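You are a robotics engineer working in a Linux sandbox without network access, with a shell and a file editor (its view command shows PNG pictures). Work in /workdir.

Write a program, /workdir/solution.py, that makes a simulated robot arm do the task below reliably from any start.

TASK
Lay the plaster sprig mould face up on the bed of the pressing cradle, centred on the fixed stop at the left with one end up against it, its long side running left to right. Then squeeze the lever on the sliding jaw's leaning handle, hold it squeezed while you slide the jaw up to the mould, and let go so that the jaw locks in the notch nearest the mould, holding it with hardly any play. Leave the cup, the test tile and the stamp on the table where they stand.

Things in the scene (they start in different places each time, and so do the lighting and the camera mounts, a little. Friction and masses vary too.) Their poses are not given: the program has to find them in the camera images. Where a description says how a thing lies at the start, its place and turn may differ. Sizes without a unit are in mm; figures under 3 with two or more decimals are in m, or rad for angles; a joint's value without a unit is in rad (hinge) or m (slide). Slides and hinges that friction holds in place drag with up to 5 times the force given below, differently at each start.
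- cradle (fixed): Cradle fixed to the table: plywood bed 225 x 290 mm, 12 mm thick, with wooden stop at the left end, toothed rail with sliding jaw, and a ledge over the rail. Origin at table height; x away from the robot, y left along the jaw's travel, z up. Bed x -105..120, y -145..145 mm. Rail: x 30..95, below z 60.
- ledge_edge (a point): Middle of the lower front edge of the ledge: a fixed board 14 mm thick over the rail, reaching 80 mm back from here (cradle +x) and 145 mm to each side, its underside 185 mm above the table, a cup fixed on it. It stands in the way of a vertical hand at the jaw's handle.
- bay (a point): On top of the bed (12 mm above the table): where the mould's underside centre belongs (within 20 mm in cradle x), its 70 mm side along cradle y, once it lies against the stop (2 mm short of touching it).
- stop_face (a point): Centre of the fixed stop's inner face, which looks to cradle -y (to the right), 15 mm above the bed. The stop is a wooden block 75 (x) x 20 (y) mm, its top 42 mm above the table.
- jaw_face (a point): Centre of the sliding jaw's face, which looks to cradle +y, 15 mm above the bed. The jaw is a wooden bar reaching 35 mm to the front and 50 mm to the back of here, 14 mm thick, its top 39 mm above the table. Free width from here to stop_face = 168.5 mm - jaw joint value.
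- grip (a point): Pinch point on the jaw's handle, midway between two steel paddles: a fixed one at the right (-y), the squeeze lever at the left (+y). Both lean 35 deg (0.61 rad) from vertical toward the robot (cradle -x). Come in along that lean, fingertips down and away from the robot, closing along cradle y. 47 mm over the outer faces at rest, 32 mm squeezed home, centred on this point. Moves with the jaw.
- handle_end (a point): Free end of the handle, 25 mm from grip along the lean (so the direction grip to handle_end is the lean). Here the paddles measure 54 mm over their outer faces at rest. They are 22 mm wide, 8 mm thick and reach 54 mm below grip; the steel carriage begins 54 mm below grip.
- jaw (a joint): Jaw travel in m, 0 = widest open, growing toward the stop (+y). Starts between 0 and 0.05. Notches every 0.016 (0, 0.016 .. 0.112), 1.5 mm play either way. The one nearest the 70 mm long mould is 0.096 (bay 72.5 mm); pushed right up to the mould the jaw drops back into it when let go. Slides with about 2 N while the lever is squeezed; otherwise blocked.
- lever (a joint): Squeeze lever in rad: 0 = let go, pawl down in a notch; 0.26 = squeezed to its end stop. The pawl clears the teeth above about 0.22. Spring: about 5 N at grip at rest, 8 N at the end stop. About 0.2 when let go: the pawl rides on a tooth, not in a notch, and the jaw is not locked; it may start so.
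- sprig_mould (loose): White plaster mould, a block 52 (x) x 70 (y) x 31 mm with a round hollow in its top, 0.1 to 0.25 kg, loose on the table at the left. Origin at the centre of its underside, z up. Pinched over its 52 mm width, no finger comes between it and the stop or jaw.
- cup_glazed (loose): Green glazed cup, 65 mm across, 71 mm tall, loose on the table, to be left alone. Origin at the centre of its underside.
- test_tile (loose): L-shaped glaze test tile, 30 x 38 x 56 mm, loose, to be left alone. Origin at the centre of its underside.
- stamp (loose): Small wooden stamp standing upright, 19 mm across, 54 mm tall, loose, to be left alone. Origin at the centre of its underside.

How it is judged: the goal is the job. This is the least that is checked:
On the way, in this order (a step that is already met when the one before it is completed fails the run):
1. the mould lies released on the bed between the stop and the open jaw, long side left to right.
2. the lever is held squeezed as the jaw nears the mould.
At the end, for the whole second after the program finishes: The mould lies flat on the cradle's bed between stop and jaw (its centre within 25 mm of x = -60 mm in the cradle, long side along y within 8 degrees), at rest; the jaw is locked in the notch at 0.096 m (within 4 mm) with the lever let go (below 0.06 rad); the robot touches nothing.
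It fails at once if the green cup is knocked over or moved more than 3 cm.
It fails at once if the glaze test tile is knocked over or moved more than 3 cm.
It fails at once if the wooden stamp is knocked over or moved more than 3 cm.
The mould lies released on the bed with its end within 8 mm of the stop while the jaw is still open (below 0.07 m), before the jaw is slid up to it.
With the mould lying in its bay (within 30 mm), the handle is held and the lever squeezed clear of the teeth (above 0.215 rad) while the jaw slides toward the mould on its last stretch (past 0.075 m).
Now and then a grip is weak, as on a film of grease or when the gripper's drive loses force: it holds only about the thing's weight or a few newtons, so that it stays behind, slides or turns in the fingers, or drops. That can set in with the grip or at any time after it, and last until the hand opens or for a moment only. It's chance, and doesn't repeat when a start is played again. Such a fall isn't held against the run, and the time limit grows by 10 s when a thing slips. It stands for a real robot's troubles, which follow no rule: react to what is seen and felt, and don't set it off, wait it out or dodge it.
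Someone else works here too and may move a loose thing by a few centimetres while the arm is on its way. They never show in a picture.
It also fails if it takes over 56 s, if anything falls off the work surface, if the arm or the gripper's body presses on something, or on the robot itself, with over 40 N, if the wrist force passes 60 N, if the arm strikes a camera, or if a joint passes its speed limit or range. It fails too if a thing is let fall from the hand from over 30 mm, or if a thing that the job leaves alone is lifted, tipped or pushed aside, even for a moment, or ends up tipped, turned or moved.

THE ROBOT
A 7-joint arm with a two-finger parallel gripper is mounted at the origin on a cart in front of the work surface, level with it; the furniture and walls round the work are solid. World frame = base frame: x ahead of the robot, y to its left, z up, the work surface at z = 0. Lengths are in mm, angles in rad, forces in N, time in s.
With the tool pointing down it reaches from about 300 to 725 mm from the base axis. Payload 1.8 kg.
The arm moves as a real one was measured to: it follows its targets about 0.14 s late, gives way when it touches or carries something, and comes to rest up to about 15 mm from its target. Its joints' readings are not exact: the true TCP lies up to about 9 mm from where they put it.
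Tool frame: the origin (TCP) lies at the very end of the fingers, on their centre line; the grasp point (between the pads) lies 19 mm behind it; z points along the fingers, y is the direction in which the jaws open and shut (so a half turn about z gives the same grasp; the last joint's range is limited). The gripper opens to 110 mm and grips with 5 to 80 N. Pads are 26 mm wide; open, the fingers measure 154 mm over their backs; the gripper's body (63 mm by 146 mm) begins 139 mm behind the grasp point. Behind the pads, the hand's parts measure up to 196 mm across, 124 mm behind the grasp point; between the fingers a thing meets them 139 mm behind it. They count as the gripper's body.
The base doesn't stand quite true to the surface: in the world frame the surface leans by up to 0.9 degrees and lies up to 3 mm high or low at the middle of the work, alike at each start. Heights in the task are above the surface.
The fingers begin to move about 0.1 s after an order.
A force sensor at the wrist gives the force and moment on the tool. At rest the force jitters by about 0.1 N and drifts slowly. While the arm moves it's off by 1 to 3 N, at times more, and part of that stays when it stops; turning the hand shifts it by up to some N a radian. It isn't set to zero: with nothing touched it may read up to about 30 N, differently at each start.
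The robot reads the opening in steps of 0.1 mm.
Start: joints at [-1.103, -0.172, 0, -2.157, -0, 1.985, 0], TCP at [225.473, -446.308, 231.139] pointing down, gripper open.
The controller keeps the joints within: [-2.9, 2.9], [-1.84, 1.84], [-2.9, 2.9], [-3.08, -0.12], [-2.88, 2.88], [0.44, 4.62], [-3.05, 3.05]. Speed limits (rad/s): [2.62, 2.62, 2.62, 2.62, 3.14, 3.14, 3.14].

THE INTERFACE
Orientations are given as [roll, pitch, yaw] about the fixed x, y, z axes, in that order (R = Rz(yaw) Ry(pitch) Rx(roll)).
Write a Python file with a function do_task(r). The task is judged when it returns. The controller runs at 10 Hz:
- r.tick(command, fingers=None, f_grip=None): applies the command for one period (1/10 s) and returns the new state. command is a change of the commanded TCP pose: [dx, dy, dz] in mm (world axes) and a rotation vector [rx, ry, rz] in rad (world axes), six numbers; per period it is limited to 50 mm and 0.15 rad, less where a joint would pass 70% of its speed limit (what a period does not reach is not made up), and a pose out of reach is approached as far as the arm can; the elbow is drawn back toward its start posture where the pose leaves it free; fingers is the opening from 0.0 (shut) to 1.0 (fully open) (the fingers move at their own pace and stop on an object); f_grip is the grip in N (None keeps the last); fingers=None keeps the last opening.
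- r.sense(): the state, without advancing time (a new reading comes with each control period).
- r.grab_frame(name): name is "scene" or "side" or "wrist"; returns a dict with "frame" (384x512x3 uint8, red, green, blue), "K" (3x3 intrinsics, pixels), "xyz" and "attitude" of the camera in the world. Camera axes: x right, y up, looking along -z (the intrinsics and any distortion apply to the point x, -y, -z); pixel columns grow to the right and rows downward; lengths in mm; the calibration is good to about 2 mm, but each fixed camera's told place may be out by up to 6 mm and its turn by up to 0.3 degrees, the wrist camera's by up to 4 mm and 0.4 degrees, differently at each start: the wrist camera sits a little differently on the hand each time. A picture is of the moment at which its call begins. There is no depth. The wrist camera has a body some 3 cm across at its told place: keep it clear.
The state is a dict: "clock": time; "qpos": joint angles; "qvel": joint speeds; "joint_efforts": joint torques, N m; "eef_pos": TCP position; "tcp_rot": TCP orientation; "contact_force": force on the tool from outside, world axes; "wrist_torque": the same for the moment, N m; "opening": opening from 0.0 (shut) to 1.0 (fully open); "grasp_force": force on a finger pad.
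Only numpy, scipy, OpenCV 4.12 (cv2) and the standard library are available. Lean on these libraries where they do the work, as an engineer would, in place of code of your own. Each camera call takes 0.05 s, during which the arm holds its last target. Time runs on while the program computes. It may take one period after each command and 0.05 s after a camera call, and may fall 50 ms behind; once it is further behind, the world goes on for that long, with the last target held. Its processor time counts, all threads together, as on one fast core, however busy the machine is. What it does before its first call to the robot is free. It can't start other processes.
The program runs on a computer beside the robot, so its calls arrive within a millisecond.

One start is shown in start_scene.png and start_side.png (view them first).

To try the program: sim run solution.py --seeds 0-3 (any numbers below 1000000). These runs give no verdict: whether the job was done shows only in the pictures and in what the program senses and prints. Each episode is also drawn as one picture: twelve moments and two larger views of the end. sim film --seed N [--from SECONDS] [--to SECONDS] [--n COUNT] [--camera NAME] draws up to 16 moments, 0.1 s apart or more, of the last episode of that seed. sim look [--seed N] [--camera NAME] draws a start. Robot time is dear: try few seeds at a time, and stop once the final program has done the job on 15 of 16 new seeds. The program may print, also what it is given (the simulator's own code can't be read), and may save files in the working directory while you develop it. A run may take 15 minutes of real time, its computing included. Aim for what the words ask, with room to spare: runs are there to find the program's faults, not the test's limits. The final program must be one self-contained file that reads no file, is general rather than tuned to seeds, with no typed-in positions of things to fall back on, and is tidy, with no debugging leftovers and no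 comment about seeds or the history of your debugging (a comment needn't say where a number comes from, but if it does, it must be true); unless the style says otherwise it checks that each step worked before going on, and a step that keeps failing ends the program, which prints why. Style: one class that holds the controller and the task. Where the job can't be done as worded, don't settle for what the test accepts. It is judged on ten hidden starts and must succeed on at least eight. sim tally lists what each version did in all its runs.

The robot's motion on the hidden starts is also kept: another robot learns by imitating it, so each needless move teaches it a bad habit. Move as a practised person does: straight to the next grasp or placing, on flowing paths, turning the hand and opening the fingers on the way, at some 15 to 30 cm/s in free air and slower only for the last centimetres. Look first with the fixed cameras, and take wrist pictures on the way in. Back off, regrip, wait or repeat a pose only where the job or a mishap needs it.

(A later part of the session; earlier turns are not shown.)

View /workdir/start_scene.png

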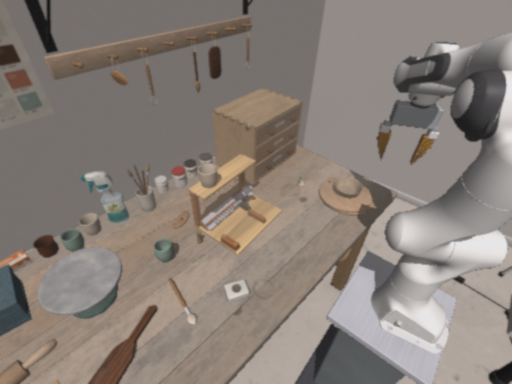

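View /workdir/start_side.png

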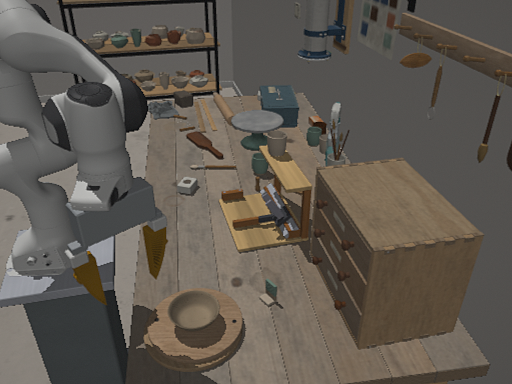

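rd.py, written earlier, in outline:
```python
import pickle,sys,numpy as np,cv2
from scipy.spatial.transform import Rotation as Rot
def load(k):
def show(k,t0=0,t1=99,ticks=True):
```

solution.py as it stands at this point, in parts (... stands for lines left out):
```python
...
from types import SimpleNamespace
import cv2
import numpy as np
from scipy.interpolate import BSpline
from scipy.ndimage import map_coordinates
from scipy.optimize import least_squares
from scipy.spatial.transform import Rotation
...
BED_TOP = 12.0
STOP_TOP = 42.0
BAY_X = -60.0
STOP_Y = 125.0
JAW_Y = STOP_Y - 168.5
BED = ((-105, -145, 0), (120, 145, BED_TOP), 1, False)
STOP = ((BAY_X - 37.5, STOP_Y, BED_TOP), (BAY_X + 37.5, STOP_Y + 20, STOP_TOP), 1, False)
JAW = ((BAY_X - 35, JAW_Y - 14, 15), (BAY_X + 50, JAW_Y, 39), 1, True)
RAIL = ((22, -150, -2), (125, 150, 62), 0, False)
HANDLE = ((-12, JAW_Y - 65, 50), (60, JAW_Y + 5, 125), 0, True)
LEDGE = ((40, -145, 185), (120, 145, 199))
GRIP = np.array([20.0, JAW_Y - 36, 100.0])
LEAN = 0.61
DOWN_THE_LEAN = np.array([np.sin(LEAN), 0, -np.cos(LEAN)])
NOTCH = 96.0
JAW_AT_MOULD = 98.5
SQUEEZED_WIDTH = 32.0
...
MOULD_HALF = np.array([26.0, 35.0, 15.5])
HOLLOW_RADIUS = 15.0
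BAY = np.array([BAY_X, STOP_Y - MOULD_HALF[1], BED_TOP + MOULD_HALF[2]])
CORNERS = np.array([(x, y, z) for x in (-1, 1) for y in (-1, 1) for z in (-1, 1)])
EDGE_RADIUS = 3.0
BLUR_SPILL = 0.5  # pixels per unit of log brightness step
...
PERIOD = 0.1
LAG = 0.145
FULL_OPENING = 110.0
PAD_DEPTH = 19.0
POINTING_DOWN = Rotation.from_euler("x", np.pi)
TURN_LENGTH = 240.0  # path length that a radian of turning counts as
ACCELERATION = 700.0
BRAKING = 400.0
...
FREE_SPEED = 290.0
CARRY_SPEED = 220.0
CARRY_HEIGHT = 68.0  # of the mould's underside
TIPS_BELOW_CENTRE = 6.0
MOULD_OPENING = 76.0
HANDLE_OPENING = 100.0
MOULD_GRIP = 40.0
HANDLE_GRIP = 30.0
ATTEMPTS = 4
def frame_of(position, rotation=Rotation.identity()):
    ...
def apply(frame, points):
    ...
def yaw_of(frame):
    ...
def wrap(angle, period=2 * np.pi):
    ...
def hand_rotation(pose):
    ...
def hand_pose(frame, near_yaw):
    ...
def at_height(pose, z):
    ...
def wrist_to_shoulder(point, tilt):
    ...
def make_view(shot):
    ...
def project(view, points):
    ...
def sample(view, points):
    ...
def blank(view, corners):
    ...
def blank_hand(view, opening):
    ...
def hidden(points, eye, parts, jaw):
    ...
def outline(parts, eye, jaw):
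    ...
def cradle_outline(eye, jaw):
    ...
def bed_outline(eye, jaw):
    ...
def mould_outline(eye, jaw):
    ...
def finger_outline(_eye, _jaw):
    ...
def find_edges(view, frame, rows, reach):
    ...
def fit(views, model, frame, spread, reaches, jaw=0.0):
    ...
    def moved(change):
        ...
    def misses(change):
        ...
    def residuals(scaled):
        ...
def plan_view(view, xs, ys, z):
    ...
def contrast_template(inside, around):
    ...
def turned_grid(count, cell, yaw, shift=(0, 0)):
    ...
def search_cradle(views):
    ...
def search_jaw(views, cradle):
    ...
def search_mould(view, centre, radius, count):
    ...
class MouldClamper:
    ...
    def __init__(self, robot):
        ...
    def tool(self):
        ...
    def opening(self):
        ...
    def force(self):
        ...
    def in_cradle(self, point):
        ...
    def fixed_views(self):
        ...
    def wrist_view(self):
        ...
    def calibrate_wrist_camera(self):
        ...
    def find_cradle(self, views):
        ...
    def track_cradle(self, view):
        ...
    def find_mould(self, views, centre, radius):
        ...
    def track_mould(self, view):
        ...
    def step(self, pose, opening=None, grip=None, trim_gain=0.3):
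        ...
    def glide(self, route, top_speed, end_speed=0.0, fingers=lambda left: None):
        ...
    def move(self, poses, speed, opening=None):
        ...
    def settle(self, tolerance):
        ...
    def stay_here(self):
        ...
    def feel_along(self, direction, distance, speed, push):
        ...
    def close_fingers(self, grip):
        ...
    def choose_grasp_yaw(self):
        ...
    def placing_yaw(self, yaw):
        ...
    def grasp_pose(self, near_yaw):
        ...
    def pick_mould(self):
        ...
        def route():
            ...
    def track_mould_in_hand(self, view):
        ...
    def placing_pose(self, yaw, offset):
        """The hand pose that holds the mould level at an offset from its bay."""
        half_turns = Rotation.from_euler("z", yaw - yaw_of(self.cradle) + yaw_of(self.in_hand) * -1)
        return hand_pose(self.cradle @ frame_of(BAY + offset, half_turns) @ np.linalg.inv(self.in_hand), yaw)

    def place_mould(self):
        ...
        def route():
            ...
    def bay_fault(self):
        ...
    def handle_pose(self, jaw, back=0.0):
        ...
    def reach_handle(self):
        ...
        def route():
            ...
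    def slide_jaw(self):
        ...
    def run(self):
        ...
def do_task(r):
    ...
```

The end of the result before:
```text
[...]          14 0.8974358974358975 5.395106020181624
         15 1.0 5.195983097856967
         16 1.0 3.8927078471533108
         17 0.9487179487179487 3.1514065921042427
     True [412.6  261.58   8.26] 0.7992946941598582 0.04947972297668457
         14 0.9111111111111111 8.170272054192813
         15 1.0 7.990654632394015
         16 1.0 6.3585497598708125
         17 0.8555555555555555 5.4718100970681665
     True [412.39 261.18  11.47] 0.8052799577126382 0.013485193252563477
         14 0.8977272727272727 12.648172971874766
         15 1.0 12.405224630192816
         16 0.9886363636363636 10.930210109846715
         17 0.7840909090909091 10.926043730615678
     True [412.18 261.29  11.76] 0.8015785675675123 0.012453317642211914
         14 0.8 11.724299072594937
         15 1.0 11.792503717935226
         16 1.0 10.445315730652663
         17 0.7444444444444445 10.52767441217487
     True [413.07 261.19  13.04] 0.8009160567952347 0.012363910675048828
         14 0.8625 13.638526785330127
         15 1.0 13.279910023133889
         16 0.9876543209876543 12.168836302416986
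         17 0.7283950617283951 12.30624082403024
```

```bash
cd /workdir; sed -i 's/ + yaw_of(self.in_hand) \* -1)/ + np.pi \/ 2)/' solution.py; cat > go.sh <<'E'
cat solution.py devtail.py > dev.py; sim run dev.py --seeds $1
E
sh go.sh 0; python3 rd.py 0; python3 -c "import rd;rd.sheet(0)"
```

```text
seed 0: ran (17.6 s)
  peaks (forces smoothed over 0.04 s; joint_speed as a share of its limit): {'wrist_N': 15.66, 'joint_speed': 0.7}
  printed:
    /workdir/runs/r000.pkl
    jaw 95.57036873024218
    done
seed 0 drawn, picture: /workdir/pics/film_7_0.png
1 run
      fit 0 calibrate_wrist_camera finger_outline [-262.2 -460.5  236.0] [179.7  -0.1 -55.2] jaw 0.0 sup 1.00 hits 56/0  24ms
      fit 2 find_cradle cradle_outline [-8.7 -4.4 -3.2] [-0.3  0.1 -0.9] jaw 35.5 sup 0.82 hits 387/78  83ms
      fit 2 find_mould mould_outline [-200.3  373.4   10.5] [-0.0  0.3 48.5] jaw 0.0 sup 1.00 hits 180/0  15ms
      fit 2 find_mould mould_outline [ 77.8 370.3   6.6] [ 0.1  0.2 82.3] jaw 0.0 sup 0.33 hits 59/0  24ms
      fit 2 find_mould mould_outline [61.0 92.7  9.3] [ 0.2  0.3 77.9] jaw 0.0 sup 0.36 hits 65/0  27ms
0.25 glide/pick_mould           [-258.9 -461.4  232.7] e [-0.4 -6.8  0.5] tr [0.0 0.0 0.0] F [0.0 0.0 0.0] w 110.0 g 0.0 yaw -63
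0.35 glide/pick_mould           [-258.4 -459.4  231.3] e [ -0.9 -18.8   0.3] tr [ 0.0  0.6 -0.0] F [-0.4  0.7  0.8] w 110.0 g 0.0 yaw -63
0.45 glide/pick_mould           [-256.9 -452.2  228.1] e [ -0.9 -32.4  -1.2] tr [0.0 1.1 0.1] F [ 0.2 -1.0  0.7] w 110.0 g 0.0 yaw -62
0.55 glide/pick_mould           [-254.5 -437.1  224.6] e [ -0.4 -45.0  -2.4] tr [-0.1  1.8  0.5] F [-0.5 -1.0 -2.0] w 110.0 g 0.0 yaw -62
0.65 glide/pick_mould           [-250.1 -413.3  222.4] e [  1.9 -49.9  -2.2] tr [-0.4  2.6  1.1] F [-0.8  0.6 -0.4] w 110.0 g 0.0 yaw -61
0.75 glide/pick_mould           [-245.1 -383.7  221.6] e [  4.9 -49.0  -0.5] tr [-0.9  3.5  1.7] F [-2.0 -2.1  0.8] w 110.0 g 0.0 yaw -61
0.85 glide/pick_mould           [-241.1 -352.0  221.6] e [  7.0 -46.0   1.9] tr [-1.7  4.3  2.1] F [ 0.9 -1.5  0.2] w 110.0 g 0.0 yaw -60
0.95 glide/pick_mould           [-239.0 -320.1  221.1] e [  7.0 -42.9   4.0] tr [-2.7  4.7  2.3] F [-0.4 -1.0 -1.2] w 110.0 g 0.0 yaw -59
1.05 glide/pick_mould           [-238.7 -289.0  219.8] e [  5.3 -40.4   5.2] tr [-3.7  4.8  2.2] F [-0.1  0.7  0.5] w 110.0 g 0.0 yaw -59
1.15 glide/pick_mould           [-238.8 -258.8  217.6] e [  3.1 -39.0   5.6] tr [-4.5  4.7  2.1] F [ 0.7  0.7 -0.1] w 110.0 g 0.0 yaw -58
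1.25 glide/pick_mould           [-238.7 -229.3  214.9] e [  1.2 -38.2   5.4] tr [-5.1  4.4  1.9] F [-0.6  0.4 -0.2] w 110.0 g 0.0 yaw -58
1.35 glide/pick_mould           [-238.1 -200.3  211.9] e [ -0.2 -37.9   5.1] tr [-5.6  4.1  1.7] F [-1.0  1.5 -2.3] w 110.0 g 0.0 yaw -57
1.45 glide/pick_mould           [-237.1 -171.4  208.9] e [ -1.2 -37.8   4.7] tr [-5.8  3.7  1.6] F [-0.0 -1.4 -0.3] w 110.0 g 0.0 yaw -57
1.55 glide/pick_mould           [-235.6 -142.7  206.0] e [ -1.8 -37.7   4.6] tr [-6.0  3.3  1.5] F [-0.5  1.2  0.2] w 110.0 g 0.0 yaw -56
1.65 glide/pick_mould           [-234.0 -114.1  203.2] e [ -2.2 -37.8   4.6] tr [-6.1  2.9  1.4] F [0.1 1.3 1.4] w 110.0 g 0.0 yaw -56
1.75 glide/pick_mould           [-232.3  -85.6  200.5] e [ -2.5 -38.1   4.7] tr [-6.2  2.5  1.4] F [-0.3  1.3 -0.6] w 110.0 g 0.0 yaw -55
1.85 glide/pick_mould           [-231.0  -57.1  197.7] e [ -3.3 -38.2   4.8] tr [-6.3  2.2  1.3] F [ 1.0  0.1 -1.0] w 110.0 g 0.0 yaw -54
1.95 glide/pick_mould           [-231.0  -28.5  194.8] e [ -5.3 -38.4   4.8] tr [-6.2  1.8  1.3] F [ 2.3  0.5 -1.2] w 110.0 g 0.0 yaw -54
      fit 3 track_cradle bed_outline [1.3 1.4 1.0] [-0.2  0.1 -0.4] jaw 36.2 sup 0.98 hits 138/48  40ms
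2.10 glide/pick_mould           [-232.5    6.7  190.7] e [ -8.8 -31.8   3.8] tr [-6.0  1.5  1.2] F [-0.4  0.6  0.6] w 110.0 g 0.0 yaw -53
2.20 glide/pick_mould           [-231.9   26.3  188.6] e [-10.2 -40.9   4.9] tr [-5.3  1.9  1.1] F [-1.5 -1.2  0.1] w 110.0 g 0.0 yaw -53
2.30 glide/pick_mould           [-230.3   48.4  186.3] e [-10.6 -47.4   5.8] tr [-4.5  2.3  1.0] F [-0.6  0.9  0.8] w 110.0 g 0.0 yaw -52
2.40 glide/pick_mould           [-227.9   73.8  183.9] e [-10.2 -50.7   6.9] tr [-3.7  2.9  0.9] F [-0.3 -0.3 -1.3] w 110.0 g 0.0 yaw -52
2.50 glide/pick_mould           [-224.9  101.3  181.4] e [ -9.3 -51.9   8.0] tr [-3.0  3.8  0.7] F [-1.1 -0.2 -0.6] w 110.0 g 0.0 yaw -52
2.60 glide/pick_mould           [-221.8  130.7  178.3] e [ -8.2 -51.1   8.8] tr [-2.3  4.9  0.4] F [-0.7 -1.3 -0.2] w 110.0 g 0.0 yaw -51
2.70 glide/pick_mould           [-219.3  162.2  174.4] e [ -7.7 -48.2   9.2] tr [-1.8  5.8  0.1] F [-0.5  1.5 -1.4] w 110.0 g 0.0 yaw -51
2.80 glide/pick_mould           [-217.0  192.9  169.8] e [ -7.4 -45.9   9.6] tr [-1.3  6.5 -0.2] F [ 1.1  0.6 -1.9] w 110.0 g 0.0 yaw -51
2.90 glide/pick_mould           [-214.1  221.1  164.8] e [ -6.5 -46.1  10.5] tr [-0.8  7.0 -0.5] F [ 0.7 -0.7  0.5] w 110.0 g 0.0 yaw -50
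      fit 4 track_mould mould_outline [-200.3  373.4   10.5] [-0.0  0.3 48.5] jaw 0.0 sup 0.00 hits 0/0  7ms
      fit 4 find_mould mould_outline [-141.0  406.9   10.1] [  0.2  -0.1 176.9] jaw 0.0 sup 0.16 hits 6/0  20ms
3.05 glide/pick_mould           [-211.6  259.1  156.4] e [ -6.0 -36.1   9.1] tr [-0.5  7.5 -0.7] F [-0.5 -0.8  1.1] w 110.0 g 0.0 yaw -50
3.15 glide/pick_mould           [-207.9  279.4  150.9] e [ -4.3 -43.3  12.3] tr [-0.0  8.4 -1.0] F [ 0.4 -0.1 -0.5] w 110.0 g 0.0 yaw -50
      fit 5 track_mould mould_outline [-194.4  383.3    9.2] [-0.0  0.3 48.3] jaw 0.0 sup 1.00 hits 40/0  24ms
3.30 glide/pick_mould           [-204.1  312.5  141.6] e [ -7.6 -44.8  15.6] tr [ 0.1  9.2 -1.1] F [-0.1 -1.1 -0.6] w 110.0 g 0.0 yaw -50
3.40 glide/pick_mould           [-198.1  335.0  135.0] e [ -3.6 -44.6  26.9] tr [ 0.2 10.4 -1.5] F [-0.5 -1.5  1.5] w 110.0 g 0.0 yaw -50
      fit 6 track_mould mould_outline [-194.6  382.2   10.6] [-0.0  0.2 48.7] jaw 0.0 sup 1.00 hits 90/0  15ms
3.55 glide/pick_mould           [-196.3  372.7  117.3] e [-1.9 -9.8 34.1] tr [ 0.1 11.6 -2.0] F [ 0.4  1.1 -0.1] w 110.0 g 0.0 yaw -49
3.65 glide/pick_mould           [-195.1  385.3   97.3] e [-0.7  2.9 37.4] tr [ 0.3 12.3 -3.1] F [-1.0  1.4  0.1] w 110.0 g 0.0 yaw -49
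      fit 7 track_mould mould_outline [-194.7  381.8   10.1] [-0.1  0.2 48.7] jaw 0.0 sup 1.00 hits 90/0  20ms
3.80 glide/pick_mould           [-195.0  388.3   61.8] e [-0.4  6.5 21.5] tr [ 0.4 11.9 -3.9] F [ 0.7 -0.1 -0.1] w 79.6 g 0.0 yaw -49
3.90 glide/pick_mould           [-194.4  388.3   42.5] e [ 0.3  6.5 17.3] tr [ 0.5 11.1 -4.2] F [ 0.5 -0.4 -2.0] w 76.4 g 0.0 yaw -49
      fit 8 track_mould mould_outline [-194.7  381.4   10.5] [-0.1  0.2 48.7] jaw 0.0 sup 1.00 hits 90/0  20ms
4.05 glide/pick_mould           [-195.1  388.9   20.9] e [-0.4  7.4  6.4] tr [ 0.5 10.2 -3.7] F [ 0.1  0.1 -0.8] w 76.0 g 0.0 yaw -49
4.15 glide/pick_mould           [-195.3  389.5   12.1] e [-0.6  8.1  4.8] tr [ 0.5  8.9 -3.0] F [ 0.1 -0.2 -0.9] w 76.0 g 0.0 yaw -49
4.25 glide/pick_mould           [-195.1  389.8    6.1] e [-0.4  8.5  1.6] tr [ 0.7  7.3 -1.8] F [ 0.1 -0.1 -0.2] w 76.0 g 0.0 yaw -49
4.35 settle/pick_mould          [-195.1  389.6    2.4] e [-0.4  8.2 -2.1] tr [ 0.8  5.2 -0.7] F [-0.2 -0.2 -0.8] w 76.0 g 0.0 yaw -49
4.45 settle/pick_mould          [-194.9  389.6   -0.0] e [-0.2  8.3 -4.5] tr [0.9 2.8 0.3] F [-0.1  0.8 -0.6] w 76.0 g 0.0 yaw -49
4.55 settle/pick_mould          [-194.3  389.7   -1.0] e [ 0.4  8.3 -5.4] tr [0.9 0.3 1.6] F [-2.1  0.3  3.8] w 76.0 g 2.3 yaw -49
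4.65 settle/pick_mould          [-193.5  389.1   -0.2] e [ 1.2  7.7 -4.6] tr [ 0.8 -2.2  3.2] F [-0.1  0.9 -0.2] w 76.0 g 0.0 yaw -49
4.75 settle/pick_mould          [-191.8  386.3   -0.1] e [ 3.0  4.9 -4.5] tr [ 0.4 -4.5  4.6] F [-0.5 -0.2  0.2] w 76.0 g 0.0 yaw -49
4.85 close_fingers/pick_mould   [-190.4  382.9    0.2] e [ 4.3  1.5 -4.3] tr [-0.4 -6.0  6.0] F [ 0.1 -0.2 -0.7] w 76.0 g 0.0 yaw -49
4.95 close_fingers/pick_mould   [-190.3  380.1    0.9] e [ 4.5 -1.3 -3.6] tr [-0.4 -6.0  6.0] F [ 2.2  1.8 -3.2] w 50.2 g 26.3 yaw -49
5.05 close_fingers/pick_mould   [-190.5  378.5    1.1] e [ 4.2 -2.9 -3.4] tr [-0.4 -6.0  6.0] F [-0.2 -0.0 -2.1] w 49.8 g 39.9 yaw -49
5.15 glide/place_mould          [-191.0  378.2    1.3] e [  3.7  -3.2 -10.2] tr [-0.4 -6.0  6.0] F [-0.8  0.0 -3.0] w 49.8 g 39.9 yaw -49
5.25 glide/place_mould          [-191.6  379.6    3.6] e [  3.1  -1.9 -21.8] tr [-1.2 -5.3  6.7] F [ 0.0 -0.8 -2.9] w 49.8 g 39.9 yaw -49
5.35 glide/place_mould          [-192.6  380.7   11.1] e [  2.0  -0.8 -35.3] tr [-1.7 -5.0  7.4] F [ 0.1  0.8 -3.0] w 49.8 g 39.9 yaw -49
      fit 9 track_mould_in_hand mould_outline [-196.0  383.3   21.0] [ 0.3 -0.0 48.0] jaw 0.0 sup 1.00 hits 64/0  19ms
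5.50 glide/place_mould          [-192.8  379.3   33.5] e [  0.6   0.2 -33.5] tr [-2.0 -5.0  8.4] F [-1.2 -0.5 -2.6] w 49.8 g 39.9 yaw -50
5.60 glide/place_mould          [-191.7  376.3   51.4] e [ -5.8  13.7 -20.6] tr [-2.2 -4.7 10.1] F [-1.5  1.5 -1.2] w 49.8 g 39.9 yaw -52
5.70 glide/place_mould          [-186.0  369.1   67.6] e [-7.8 23.4 -6.7] tr [-2.4 -4.3 11.2] F [-0.9  1.2  0.2] w 49.8 g 39.9 yaw -55
      fit 10 track_mould_in_hand mould_outline [-189.3  371.8   77.4] [ 0.0 -0.2 46.0] jaw 0.0 sup 1.00 hits 64/0  11ms
5.85 glide/place_mould          [-173.0  350.4   79.8] e [-2.4 21.7  4.1] tr [-2.8 -4.1 11.5] F [ 0.5  0.1 -1.2] w 49.8 g 39.9 yaw -58
5.95 glide/place_mould          [-167.0  335.7   80.4] e [-4.1 24.0  3.7] tr [-3.4 -4.8 10.8] F [ 1.6  1.1 -0.6] w 49.8 g 39.9 yaw -61
6.05 glide/place_mould          [-161.8  318.5   78.6] e [-6.6 23.8  1.2] tr [-4.2 -5.0 10.2] F [ 0.0  0.8 -1.8] w 49.8 g 39.9 yaw -63
      fit 11 track_mould_in_hand mould_outline [-164.6  321.6   88.4] [-0.0  0.1 38.9] jaw 0.0 sup 0.98 hits 63/0  16ms
6.20 glide/place_mould          [-153.9  293.6   76.6] e [-6.5 15.9 -1.3] tr [-4.7 -4.9  9.9] F [-0.3  0.0 -1.7] w 49.8 g 39.9 yaw -66
6.30 glide/place_mould          [-148.9  279.9   76.5] e [-9.1 19.3 -1.6] tr [-4.8 -4.8 10.0] F [-1.3 -0.8 -2.1] w 49.8 g 39.9 yaw -69
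6.40 glide/place_mould          [-142.3  264.8   77.1] e [-10.2  21.2  -1.3] tr [-4.9 -4.5 10.1] F [-0.5  0.9 -3.2] w 49.8 g 39.9 yaw -72
      fit 12 track_mould_in_hand mould_outline [-144.7  268.4   86.7] [ 0.2  0.8 31.5] jaw 0.0 sup 1.00 hits 64/0  28ms
6.55 glide/place_mould          [-131.7  241.5   78.2] e [-7.3 14.9 -0.2] tr [-5.1 -4.1 10.2] F [-1.1 -1.4 -2.5] w 49.8 g 39.9 yaw -75
6.65 glide/place_mould          [-125.7  227.8   78.7] e [-9.1 18.2  0.3] tr [-5.1 -3.9 10.3] F [ 1.2  0.4 -2.4] w 49.8 g 39.9 yaw -77
6.75 glide/place_mould          [-119.2  212.7   78.9] e [-10.3  20.2   0.6] tr [-5.2 -3.4 10.2] F [ 0.3  0.2 -1.9] w 49.8 g 39.9 yaw -80
      fit 13 track_mould_in_hand mould_outline [-121.1  216.5   88.5] [ 0.0  0.5 23.2] jaw 0.0 sup 1.00 hits 64/0  15ms
6.90 glide/place_mould          [-109.4  190.1   78.8] e [-8.2 14.6  0.8] tr [-5.3 -2.9 10.2] F [-0.4 -0.0 -0.2] w 49.8 g 39.9 yaw -83
7.00 glide/place_mould          [-103.6  176.7   78.6] e [-10.1  18.2   0.9] tr [-5.2 -2.6 10.1] F [ 0.2  0.9 -1.5] w 49.8 g 39.9 yaw -86
7.10 glide/place_mould          [-97.0 161.9  78.3] e [-11.2  20.4   1.2] tr [-5.2 -2.2 10.0] F [ 0.7  1.3 -1.0] w 49.8 g 39.9 yaw -88
      fit 14 track_mould_in_hand mould_outline [-98.3 165.8  88.0] [ 0.2  0.3 14.5] jaw 0.0 sup 0.98 hits 63/0  16ms
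      fit 14 track_cradle bed_outline [1.0 2.7 1.8] [-0.1  0.1 -0.5] jaw 37.3 sup 1.00 hits 78/17  35ms
7.25 glide/place_mould          [-87.1 139.3  77.8] e [-9.0 13.7  0.7] tr [-5.2 -1.6 10.0] F [-0.0  0.6 -3.2] w 49.8 g 39.9 yaw -91
7.35 glide/place_mould          [-81.6 126.3  77.9] e [-11.1  17.6   2.2] tr [-5.0 -1.4  9.9] F [ 1.6  0.7 -1.1] w 49.8 g 39.9 yaw -94
7.45 glide/place_mould          [-75.5 111.8  78.1] e [-12.7  20.0   4.9] tr [-4.9 -0.9  9.8] F [-0.4  2.3 -2.0] w 49.8 g 39.9 yaw -97
      fit 15 track_mould_in_hand mould_outline [-76.3 116.0  87.7] [0.6 0.1 5.9] jaw 0.0 sup 1.00 hits 64/0  20ms
      fit 15 track_cradle bed_outline [ 0.8  3.8 -1.8] [-0.1  0.1 -0.3] jaw 34.7 sup 1.00 hits 65/48  44ms
7.60 glide/place_mould          [-67.1  90.0  78.0] e [-8.4  7.7 18.8] tr [-4.7 -0.4  9.6] F [ 0.9 -0.3 -1.9] w 49.8 g 39.9 yaw -98
7.70 glide/place_mould          [-63.3  81.1  73.8] e [-4.5 -1.2 30.2] tr [-4.1 -0.2  8.9] F [ 0.9 -0.6 -1.3] w 49.8 g 39.9 yaw -98
7.80 glide/place_mould          [-62.2  77.8  62.8] e [-3.5 -4.4 31.0] tr [-3.6  0.4  7.4] F [ 1.2  0.2 -0.9] w 49.8 g 39.9 yaw -98
7.90 glide/place_mould          [-63.3  77.8  47.9] e [-4.5 -4.4 23.8] tr [-3.0  1.1  5.3] F [ 0.4  1.2 -1.2] w 49.8 g 39.9 yaw -98
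8.00 glide/place_mould          [-64.4  78.0  33.4] e [-5.6 -4.2 12.3] tr [-2.1  2.0  3.2] F [-0.0 -0.4 -2.7] w 49.8 g 39.9 yaw -98
8.10 feel_along/place_mould     [-65.4  78.5  22.5] e [-6.6 -6.2  1.4] tr [-0.7  3.0  1.8] F [ 0.9  0.2 -2.5] w 49.8 g 39.9 yaw -98
8.20 feel_along/place_mould     [-66.5  79.9  16.6] e [-7.8 -7.3 -4.5] tr [-0.7  3.0  1.8] F [ 0.1  0.1 -2.8] w 49.8 g 39.9 yaw -98
8.30 feel_along/place_mould     [-66.7  82.3  15.5] e [-7.9 -7.4 -5.5] tr [-0.7  3.0  1.8] F [ 1.0 -0.2 -2.6] w 49.8 g 39.9 yaw -98
8.40 feel_along/place_mould     [-65.4  85.3  16.7] e [-6.7 -6.9 -4.3] tr [-0.7  3.0  1.8] F [ 0.8 -0.2 -1.7] w 49.8 g 39.9 yaw -98
8.50 feel_along/place_mould     [-64.1  88.1  18.0] e [-5.4 -6.6 -3.1] tr [-0.7  3.0  1.8] F [ 0.9  0.2 -2.1] w 49.8 g 39.9 yaw -98
8.60 feel_along/place_mould     [-63.9  88.7  18.2] e [-5.2 -8.5 -2.9] tr [-0.7  3.0  1.8] F [ 0.5 -3.1 -1.8] w 49.8 g 40.0 yaw -98
8.70 feel_along/place_mould     [-63.9  88.7  18.2] e [-5.2 -8.5 -0.4] tr [-0.7  3.0  1.8] F [ 0.4 -3.2 -1.5] w 49.8 g 40.0 yaw -98
8.80 feel_along/place_mould     [-64.0  88.6  18.0] e [-5.3 -8.6  1.9] tr [-0.7  3.0  1.8] F [ 1.3 -2.8 -1.5] w 49.8 g 40.0 yaw -98
8.90 feel_along/place_mould     [-64.4  88.6  17.1] e [-5.7 -8.6  3.5] tr [-0.7  3.0  1.8] F [ 0.9 -2.7 -1.5] w 49.8 g 40.0 yaw -98
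9.00 feel_along/place_mould     [-64.8  88.6  15.4] e [-6.0 -8.6  4.3] tr [-0.7  3.0  1.8] F [ 0.7 -2.9 -1.0] w 49.8 g 40.0 yaw -98
9.10 feel_along/place_mould     [-64.8  88.7  14.1] e [-6.1 -8.4  5.5] tr [-0.7  3.0  1.8] F [-2.6 -4.5  7.5] w 49.8 g 40.0 yaw -98
9.20 place_mould/run            [-64.8  88.8  14.1] e [-6.1 -8.4  5.6] tr [-0.7  3.0  1.8] F [-2.2 -5.0  6.1] w 49.8 g 40.0 yaw -98
9.30 place_mould/run            [-63.8  90.3  13.7] e [-5.1 -6.9  5.1] tr [-0.7  3.0  1.8] F [ 0.8 -0.4 -0.3] w 66.1 g 0.0 yaw -98
9.40 glide/reach_handle         [-63.8  92.4  13.0] e [-0.0  2.1 -7.7] tr [-0.7  3.0  1.8] F [-0.3  0.3 -0.4] w 69.5 g 0.0 yaw -99
9.50 glide/reach_handle         [-63.3  92.6  13.9] e [  0.5   2.2 -20.8] tr [-0.7  2.6  1.9] F [ 0.4 -0.1 -1.2] w 70.0 g 0.0 yaw -99
9.60 glide/reach_handle         [-63.1  92.8  19.6] e [  0.6   2.4 -36.2] tr [-0.8  2.2  2.5] F [ 1.9 -0.5 -0.6] w 70.0 g 0.0 yaw -99
9.70 glide/reach_handle         [-62.9  93.1  34.1] e [  0.8   2.6 -49.7] tr [-0.9  1.9  3.6] F [ 0.8  0.5 -2.6] w 70.0 g 0.0 yaw -99
9.80 glide/reach_handle         [-61.6  93.8  58.7] e [  2.0   3.3 -54.0] tr [-1.0  1.7  4.9] F [ 0.6  0.4 -1.4] w 70.0 g 0.0 yaw -99
      fit 16 track_mould mould_outline [-64.4  92.7  25.2] [-0.0  0.0 -0.1] jaw 0.0 sup 0.99 hits 89/0  11ms
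      fit 16 track_cradle bed_outline [ 0.6  3.8 -3.7] [-0.1  0.0 -0.1] jaw 34.3 sup 0.95 hits 87/48  23ms
9.95 glide/reach_handle         [-57.9  95.4 103.3] e [  4.2  10.9 -28.0] tr [-1.2  1.3  6.1] F [ 0.5  1.3 -0.1] w 70.0 g 0.0 yaw -95
10.05 glide/reach_handle         [-55.3  95.2 126.4] e [  5.0  19.1 -14.7] tr [-1.8  0.8  7.2] F [0.2 2.4 0.1] w 70.0 g 0.0 yaw -89
10.15 glide/reach_handle         [-52.1  90.3 142.7] e [ 6.3 22.8 -4.7] tr [-2.5 -0.1  7.1] F [ 0.6  2.7 -0.3] w 70.0 g 0.0 yaw -83
10.25 glide/reach_handle         [-50.7  80.5 151.8] e [ 5.7 21.8 -0.3] tr [-3.5 -1.2  6.5] F [-1.4  1.0  0.9] w 70.0 g 0.0 yaw -77
10.35 glide/reach_handle         [-49.2  69.1 155.6] e [ 5.3 19.2 -0.1] tr [-4.3 -2.1  5.7] F [ 0.9 -1.0 -0.7] w 70.0 g 0.0 yaw -71
10.45 glide/reach_handle         [-48.1  57.6 156.8] e [ 4.4 16.6 -1.7] tr [-5.2 -2.8  5.2] F [-0.2  1.2 -0.8] w 70.0 g 0.0 yaw -65
10.55 glide/reach_handle         [-47.3  47.0 157.5] e [ 3.3 14.9 -3.3] tr [-5.9 -3.2  4.9] F [1.1 0.1 0.5] w 70.0 g 0.0 yaw -58
10.65 glide/reach_handle         [-46.4  37.0 158.6] e [ 2.2 13.9 -4.1] tr [-6.5 -3.4  4.9] F [ 1.0 -0.5  0.8] w 70.0 g 0.0 yaw -52
10.75 glide/reach_handle         [-45.3  27.5 160.2] e [ 1.2 13.3 -4.0] tr [-7.0 -3.5  5.0] F [-0.0 -1.2  1.2] w 70.0 g 0.0 yaw -46
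10.85 glide/reach_handle         [-44.0  18.0 162.0] e [ 0.2 12.7 -3.4] tr [-7.5 -3.5  5.2] F [-0.7 -1.1 -1.3] w 70.0 g 0.0 yaw -40
10.95 glide/reach_handle         [-42.5   8.5 163.6] e [-0.9 12.1 -2.6] tr [-7.8 -3.5  5.3] F [ 1.1 -0.4 -0.4] w 70.0 g 0.0 yaw -34
11.05 glide/reach_handle         [-40.7  -0.9 165.0] e [-2.1 11.6 -1.5] tr [-8.1 -3.4  5.4] F [ 1.5  1.1 -0.1] w 92.1 g 0.0 yaw -28
      fit 17 track_cradle bed_outline [ 0.3  0.7 -3.7] [-0.1  0.0 -0.1] jaw 36.9 sup 0.89 hits 79/48  24ms
11.20 glide/reach_handle         [-39.9 -12.9 164.9] e [-4.7  8.8 -0.9] tr [-8.3 -3.3  5.5] F [-2.1  1.1 -1.4] w 99.7 g 0.0 yaw -22
11.30 glide/reach_handle         [-37.1 -19.5 165.5] e [-6.5 11.1  2.0] tr [-8.2 -3.2  5.7] F [-1.3 -0.7  0.5] w 100.0 g 0.0 yaw -16
      fit 18 track_cradle bed_outline [ 0.0 -0.4 -4.3] [-0.1  0.0 -0.0] jaw 37.5 sup 1.00 hits 76/50  24ms
11.45 glide/reach_handle         [-33.7 -30.0 164.7] e [-10.3   9.7   8.0] tr [-8.1 -3.2  5.7] F [-0.5 -0.7 -2.5] w 100.0 g 0.0 yaw -10
11.55 glide/reach_handle         [-30.1 -36.2 165.5] e [-20.2   6.0  26.9] tr [-7.7 -3.3  5.6] F [-1.7 -0.1 -0.1] w 100.0 g 0.0 yaw -8
      fit 19 track_cradle bed_outline [-0.1 -0.5 -3.5] [-0.1  0.0  0.0] jaw 37.0 sup 0.97 hits 72/50  28ms
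11.70 glide/reach_handle         [-23.3 -44.7 156.3] e [-25.8  -1.9  34.8] tr [-7.2 -3.4  4.8] F [-1.5 -1.8  0.5] w 100.0 g 0.0 yaw -8
11.80 glide/reach_handle         [-18.2 -47.5 143.8] e [-31.0  -4.6  37.1] tr [-5.6 -3.1  2.6] F [-1.6 -0.7  0.0] w 100.0 g 0.0 yaw -8
      fit 20 track_cradle bed_outline [ 0.0 -0.0  0.0] [-0.0  0.0  0.0] jaw 36.1 sup 0.95 hits 82/49  24ms
11.95 glide/reach_handle         [-10.4 -48.0 122.2] e [-31.3  -4.6  23.5] tr [-3.2 -2.4  0.3] F [ 0.8 -0.7 -1.9] w 100.0 g 0.0 yaw -8
12.05 glide/reach_handle         [ -3.6 -48.0 111.7] e [-30.2  -4.6  21.2] tr [ 0.4 -1.6 -2.2] F [-0.8  0.3 -2.1] w 100.0 g 0.0 yaw -8
12.15 glide/reach_handle         [  4.5 -48.8 104.0] e [-25.5  -5.4  18.4] tr [ 4.4 -0.8 -4.1] F [ 0.5 -0.2 -1.2] w 100.0 g 0.0 yaw -8
12.25 glide/reach_handle         [ 12.1 -49.5  97.8] e [-18.8  -6.1  13.4] tr [ 8.6  0.4 -6.2] F [-0.4  0.7 -1.0] w 100.0 g 0.0 yaw -8
12.35 settle/reach_handle        [ 17.9 -48.3  93.3] e [-13.0  -4.9   8.9] tr [13.0  2.0 -8.9] F [-0.1  0.4 -1.4] w 100.0 g 0.0 yaw -8
12.45 settle/reach_handle        [ 22.9 -46.3  90.5] e [-8.0 -2.9  6.1] tr [ 16.7   3.5 -11.4] F [-1.7  0.5 -0.2] w 100.0 g 0.0 yaw -8
12.55 settle/reach_handle        [ 27.4 -46.2  88.7] e [-3.5 -2.8  4.3] tr [ 19.1   4.4 -13.2] F [-0.8  0.3 -0.2] w 100.0 g 0.0 yaw -8
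12.65 settle/reach_handle        [ 30.9 -45.4  86.8] e [ 0.0 -2.0  2.4] tr [ 20.2   5.2 -14.5] F [-0.5 -0.0 -0.4] w 100.0 g 0.0 yaw -8
12.75 settle/reach_handle        [ 33.1 -43.9  84.8] e [ 2.2 -0.5  0.4] tr [ 20.2   5.8 -15.2] F [-1.1 -0.5 -0.2] w 100.0 g 0.0 yaw -8
12.85 close_fingers/slide_jaw    [ 33.9 -42.5  83.1] e [ 3.0  1.0 -1.3] tr [ 19.5   6.0 -15.3] F [-0.8 -0.2 -0.7] w 100.0 g 0.0 yaw -8
12.95 close_fingers/slide_jaw    [ 33.8 -41.3  82.0] e [ 2.9  2.1 -2.5] tr [ 19.5   6.0 -15.3] F [-0.8 -0.4 -0.7] w 74.1 g 0.0 yaw -8
13.05 close_fingers/slide_jaw    [ 33.7 -41.2  81.7] e [ 2.8  2.2 -2.7] tr [ 19.5   6.0 -15.3] F [-2.7 -7.2 -0.8] w 34.4 g 10.5 yaw -8
13.15 close_fingers/slide_jaw    [ 33.8 -42.6  81.7] e [ 2.9  0.8 -2.8] tr [ 19.5   6.0 -15.3] F [-8.8 -0.4  7.1] w 29.9 g 29.9 yaw -8
13.25 close_fingers/slide_jaw    [ 33.9 -42.5  81.6] e [ 3.0  0.9 -2.8] tr [ 19.5   6.0 -15.3] F [-11.2  -0.5   9.1] w 29.9 g 29.9 yaw -8
13.35 glide/slide_jaw            [ 33.9 -42.4  81.6] e [ 3.0 -6.0 -2.8] tr [ 19.5   6.0 -15.3] F [-12.1  -1.7  10.2] w 29.9 g 29.9 yaw -8
13.45 glide/slide_jaw            [ 33.7 -42.3  81.9] e [  2.8 -19.9  -2.5] tr [ 18.9   5.8 -14.7] F [-2.2 -3.9  1.6] w 29.9 g 30.0 yaw -8
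13.55 glide/slide_jaw            [ 33.7 -41.3  82.0] e [  2.8 -33.5  -2.4] tr [ 18.5   6.2 -14.3] F [ 0.7 -7.4 -2.7] w 30.0 g 30.1 yaw -8
13.65 glide/slide_jaw            [ 33.6 -33.8  82.0] e [  2.7 -36.6  -2.5] tr [ 18.0   8.1 -14.0] F [ 0.7 -8.4 -3.7] w 30.0 g 30.2 yaw -8
13.75 glide/slide_jaw            [ 33.5 -19.7  81.9] e [  2.6 -29.1  -2.5] tr [ 17.6  11.5 -13.6] F [ 1.4 -6.9 -3.3] w 30.0 g 30.1 yaw -8
13.85 glide/slide_jaw            [33.5 -5.3 81.8] e [  2.6 -16.3  -2.6] tr [ 17.0  15.2 -13.0] F [ 0.4 -6.4 -2.4] w 29.9 g 30.0 yaw -8
13.95 feel_along/slide_jaw       [33.4  4.8 81.8] e [ 2.5 -8.7 -2.6] tr [ 16.4  18.1 -12.4] F [ 1.7 -6.2 -3.3] w 29.9 g 30.0 yaw -8
14.05 feel_along/slide_jaw       [33.4 10.0 81.7] e [ 2.5 -6.0 -2.7] tr [ 16.4  18.1 -12.4] F [ 0.9 -5.7 -2.8] w 29.9 g 30.0 yaw -8
14.15 feel_along/slide_jaw       [33.4 12.7 81.7] e [ 2.5 -5.8 -2.7] tr [ 16.4  18.1 -12.4] F [ 1.2 -5.7 -2.9] w 29.9 g 30.0 yaw -8
14.25 feel_along/slide_jaw       [33.3 14.1 81.7] e [ 2.4 -6.9 -2.7] tr [ 16.4  18.1 -12.4] F [ 1.4 -6.6 -2.9] w 29.9 g 30.0 yaw -8
14.35 feel_along/slide_jaw       [33.3 15.5 81.7] e [ 2.4 -8.0 -2.8] tr [ 16.4  18.1 -12.4] F [ 1.4 -6.7 -2.8] w 29.9 g 30.0 yaw -8
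14.45 feel_along/slide_jaw       [33.3 17.4 81.6] e [ 2.4 -8.6 -2.8] tr [ 16.4  18.1 -12.4] F [ 1.2 -6.7 -3.0] w 29.9 g 30.1 yaw -8
14.55 feel_along/slide_jaw       [33.2 18.7 81.6] e [ 2.4 -9.8 -2.9] tr [ 16.4  18.1 -12.4] F [ 1.0 -7.8 -2.0] w 29.9 g 30.1 yaw -8
14.65 feel_along/slide_jaw       [33.3 18.7 81.5] e [  2.4 -12.3  -2.9] tr [ 16.4  18.1 -12.4] F [ 0.9 -8.8 -2.7] w 30.0 g 30.2 yaw -8
14.75 slide_jaw/run              [33.3 18.7 81.5] e [  2.4 -12.3  -3.0] tr [ 16.4  18.1 -12.4] F [-0.3 -9.5 -1.8] w 30.1 g 30.2 yaw -8
14.85 slide_jaw/run              [33.4 21.8 81.2] e [ 2.5 -9.2 -3.3] tr [ 16.4  18.1 -12.4] F [-0.8 -6.7 -1.6] w 37.1 g 8.5 yaw -8
14.95 slide_jaw/run              [33.2 25.5 81.0] e [ 2.3 -5.5 -3.4] tr [ 16.4  18.1 -12.4] F [ 0.4 -5.9 -2.1] w 44.8 g 2.9 yaw -8
15.05 slide_jaw/run              [33.0 28.5 81.0] e [ 2.1 -2.5 -3.5] tr [ 16.4  18.1 -12.4] F [ 0.1 -5.6 -2.2] w 52.8 g 3.1 yaw -8
15.15 glide/move                 [33.1 33.4 81.5] e [ 4.0  6.1 -5.2] tr [ 16.4  18.1 -12.4] F [-1.5  0.4 -1.0] w 79.7 g 0.0 yaw -7
15.25 glide/move                 [32.3 37.1 82.3] e [ 11.2  12.2 -15.7] tr [ 16.3  17.2 -12.5] F [ 0.3  1.5 -1.0] w 97.5 g 0.0 yaw -8
15.35 glide/move                 [27.6 32.6 82.6] e [ 16.5  10.8 -29.9] tr [ 16.1  15.7 -12.2] F [-0.2 -0.3 -1.9] w 99.7 g 0.0 yaw -8
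15.45 glide/move                 [23.2 26.2 85.1] e [ 19.9   6.8 -38.7] tr [ 15.7  14.8 -10.8] F [-0.3  0.8 -0.6] w 100.0 g 0.0 yaw -8
15.55 glide/move                 [20.3 21.1 90.1] e [ 22.5   3.4 -41.7] tr [14.5 14.3 -7.6] F [-0.4 -1.5 -1.6] w 100.0 g 0.0 yaw -8
15.65 glide/move                 [16.8 19.0 96.8] e [ 22.3   2.3 -39.7] tr [12.1 14.2 -2.4] F [ 0.7 -1.3 -1.5] w 100.0 g 0.0 yaw -8
15.75 glide/move                 [ 13.1  18.7 105.1] e [ 19.5   2.2 -32.6] tr [ 8.6 14.1  4.3] F [ 0.3 -0.2 -1.2] w 100.0 g 0.0 yaw -8
15.85 settle/slide_jaw           [ 11.5  18.3 115.1] e [ 17.8   1.8 -22.6] tr [ 4.0 13.7 12.1] F [-0.2  0.2 -1.0] w 100.0 g 0.0 yaw -8
15.95 settle/slide_jaw           [  9.8  17.4 125.2] e [ 16.1   0.9 -12.5] tr [-1.2 13.2 18.7] F [-0.2  0.2 -0.9] w 100.0 g 0.0 yaw -8
16.05 settle/slide_jaw           [  6.8  17.0 134.0] e [13.1  0.5 -3.7] tr [-6.1 13.0 22.0] F [-0.5 -0.7 -0.7] w 100.0 g 0.0 yaw -8
16.15 settle/slide_jaw           [  5.1  15.6 141.3] e [11.4 -0.9  3.6] tr [-10.0  12.8  22.0] F [-0.4 -0.0 -1.1] w 100.0 g 0.0 yaw -8
16.25 settle/slide_jaw           [  4.6  14.2 146.2] e [11.0 -2.3  8.5] tr [-13.4  13.1  20.9] F [-0.0 -0.9 -0.2] w 100.0 g 0.0 yaw -8
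      fit 21 track_cradle bed_outline [ 7.7  2.4 -0.9] [ 0.0 -0.0  0.2] jaw 95.6 sup 0.81 hits 48/27  27ms
```

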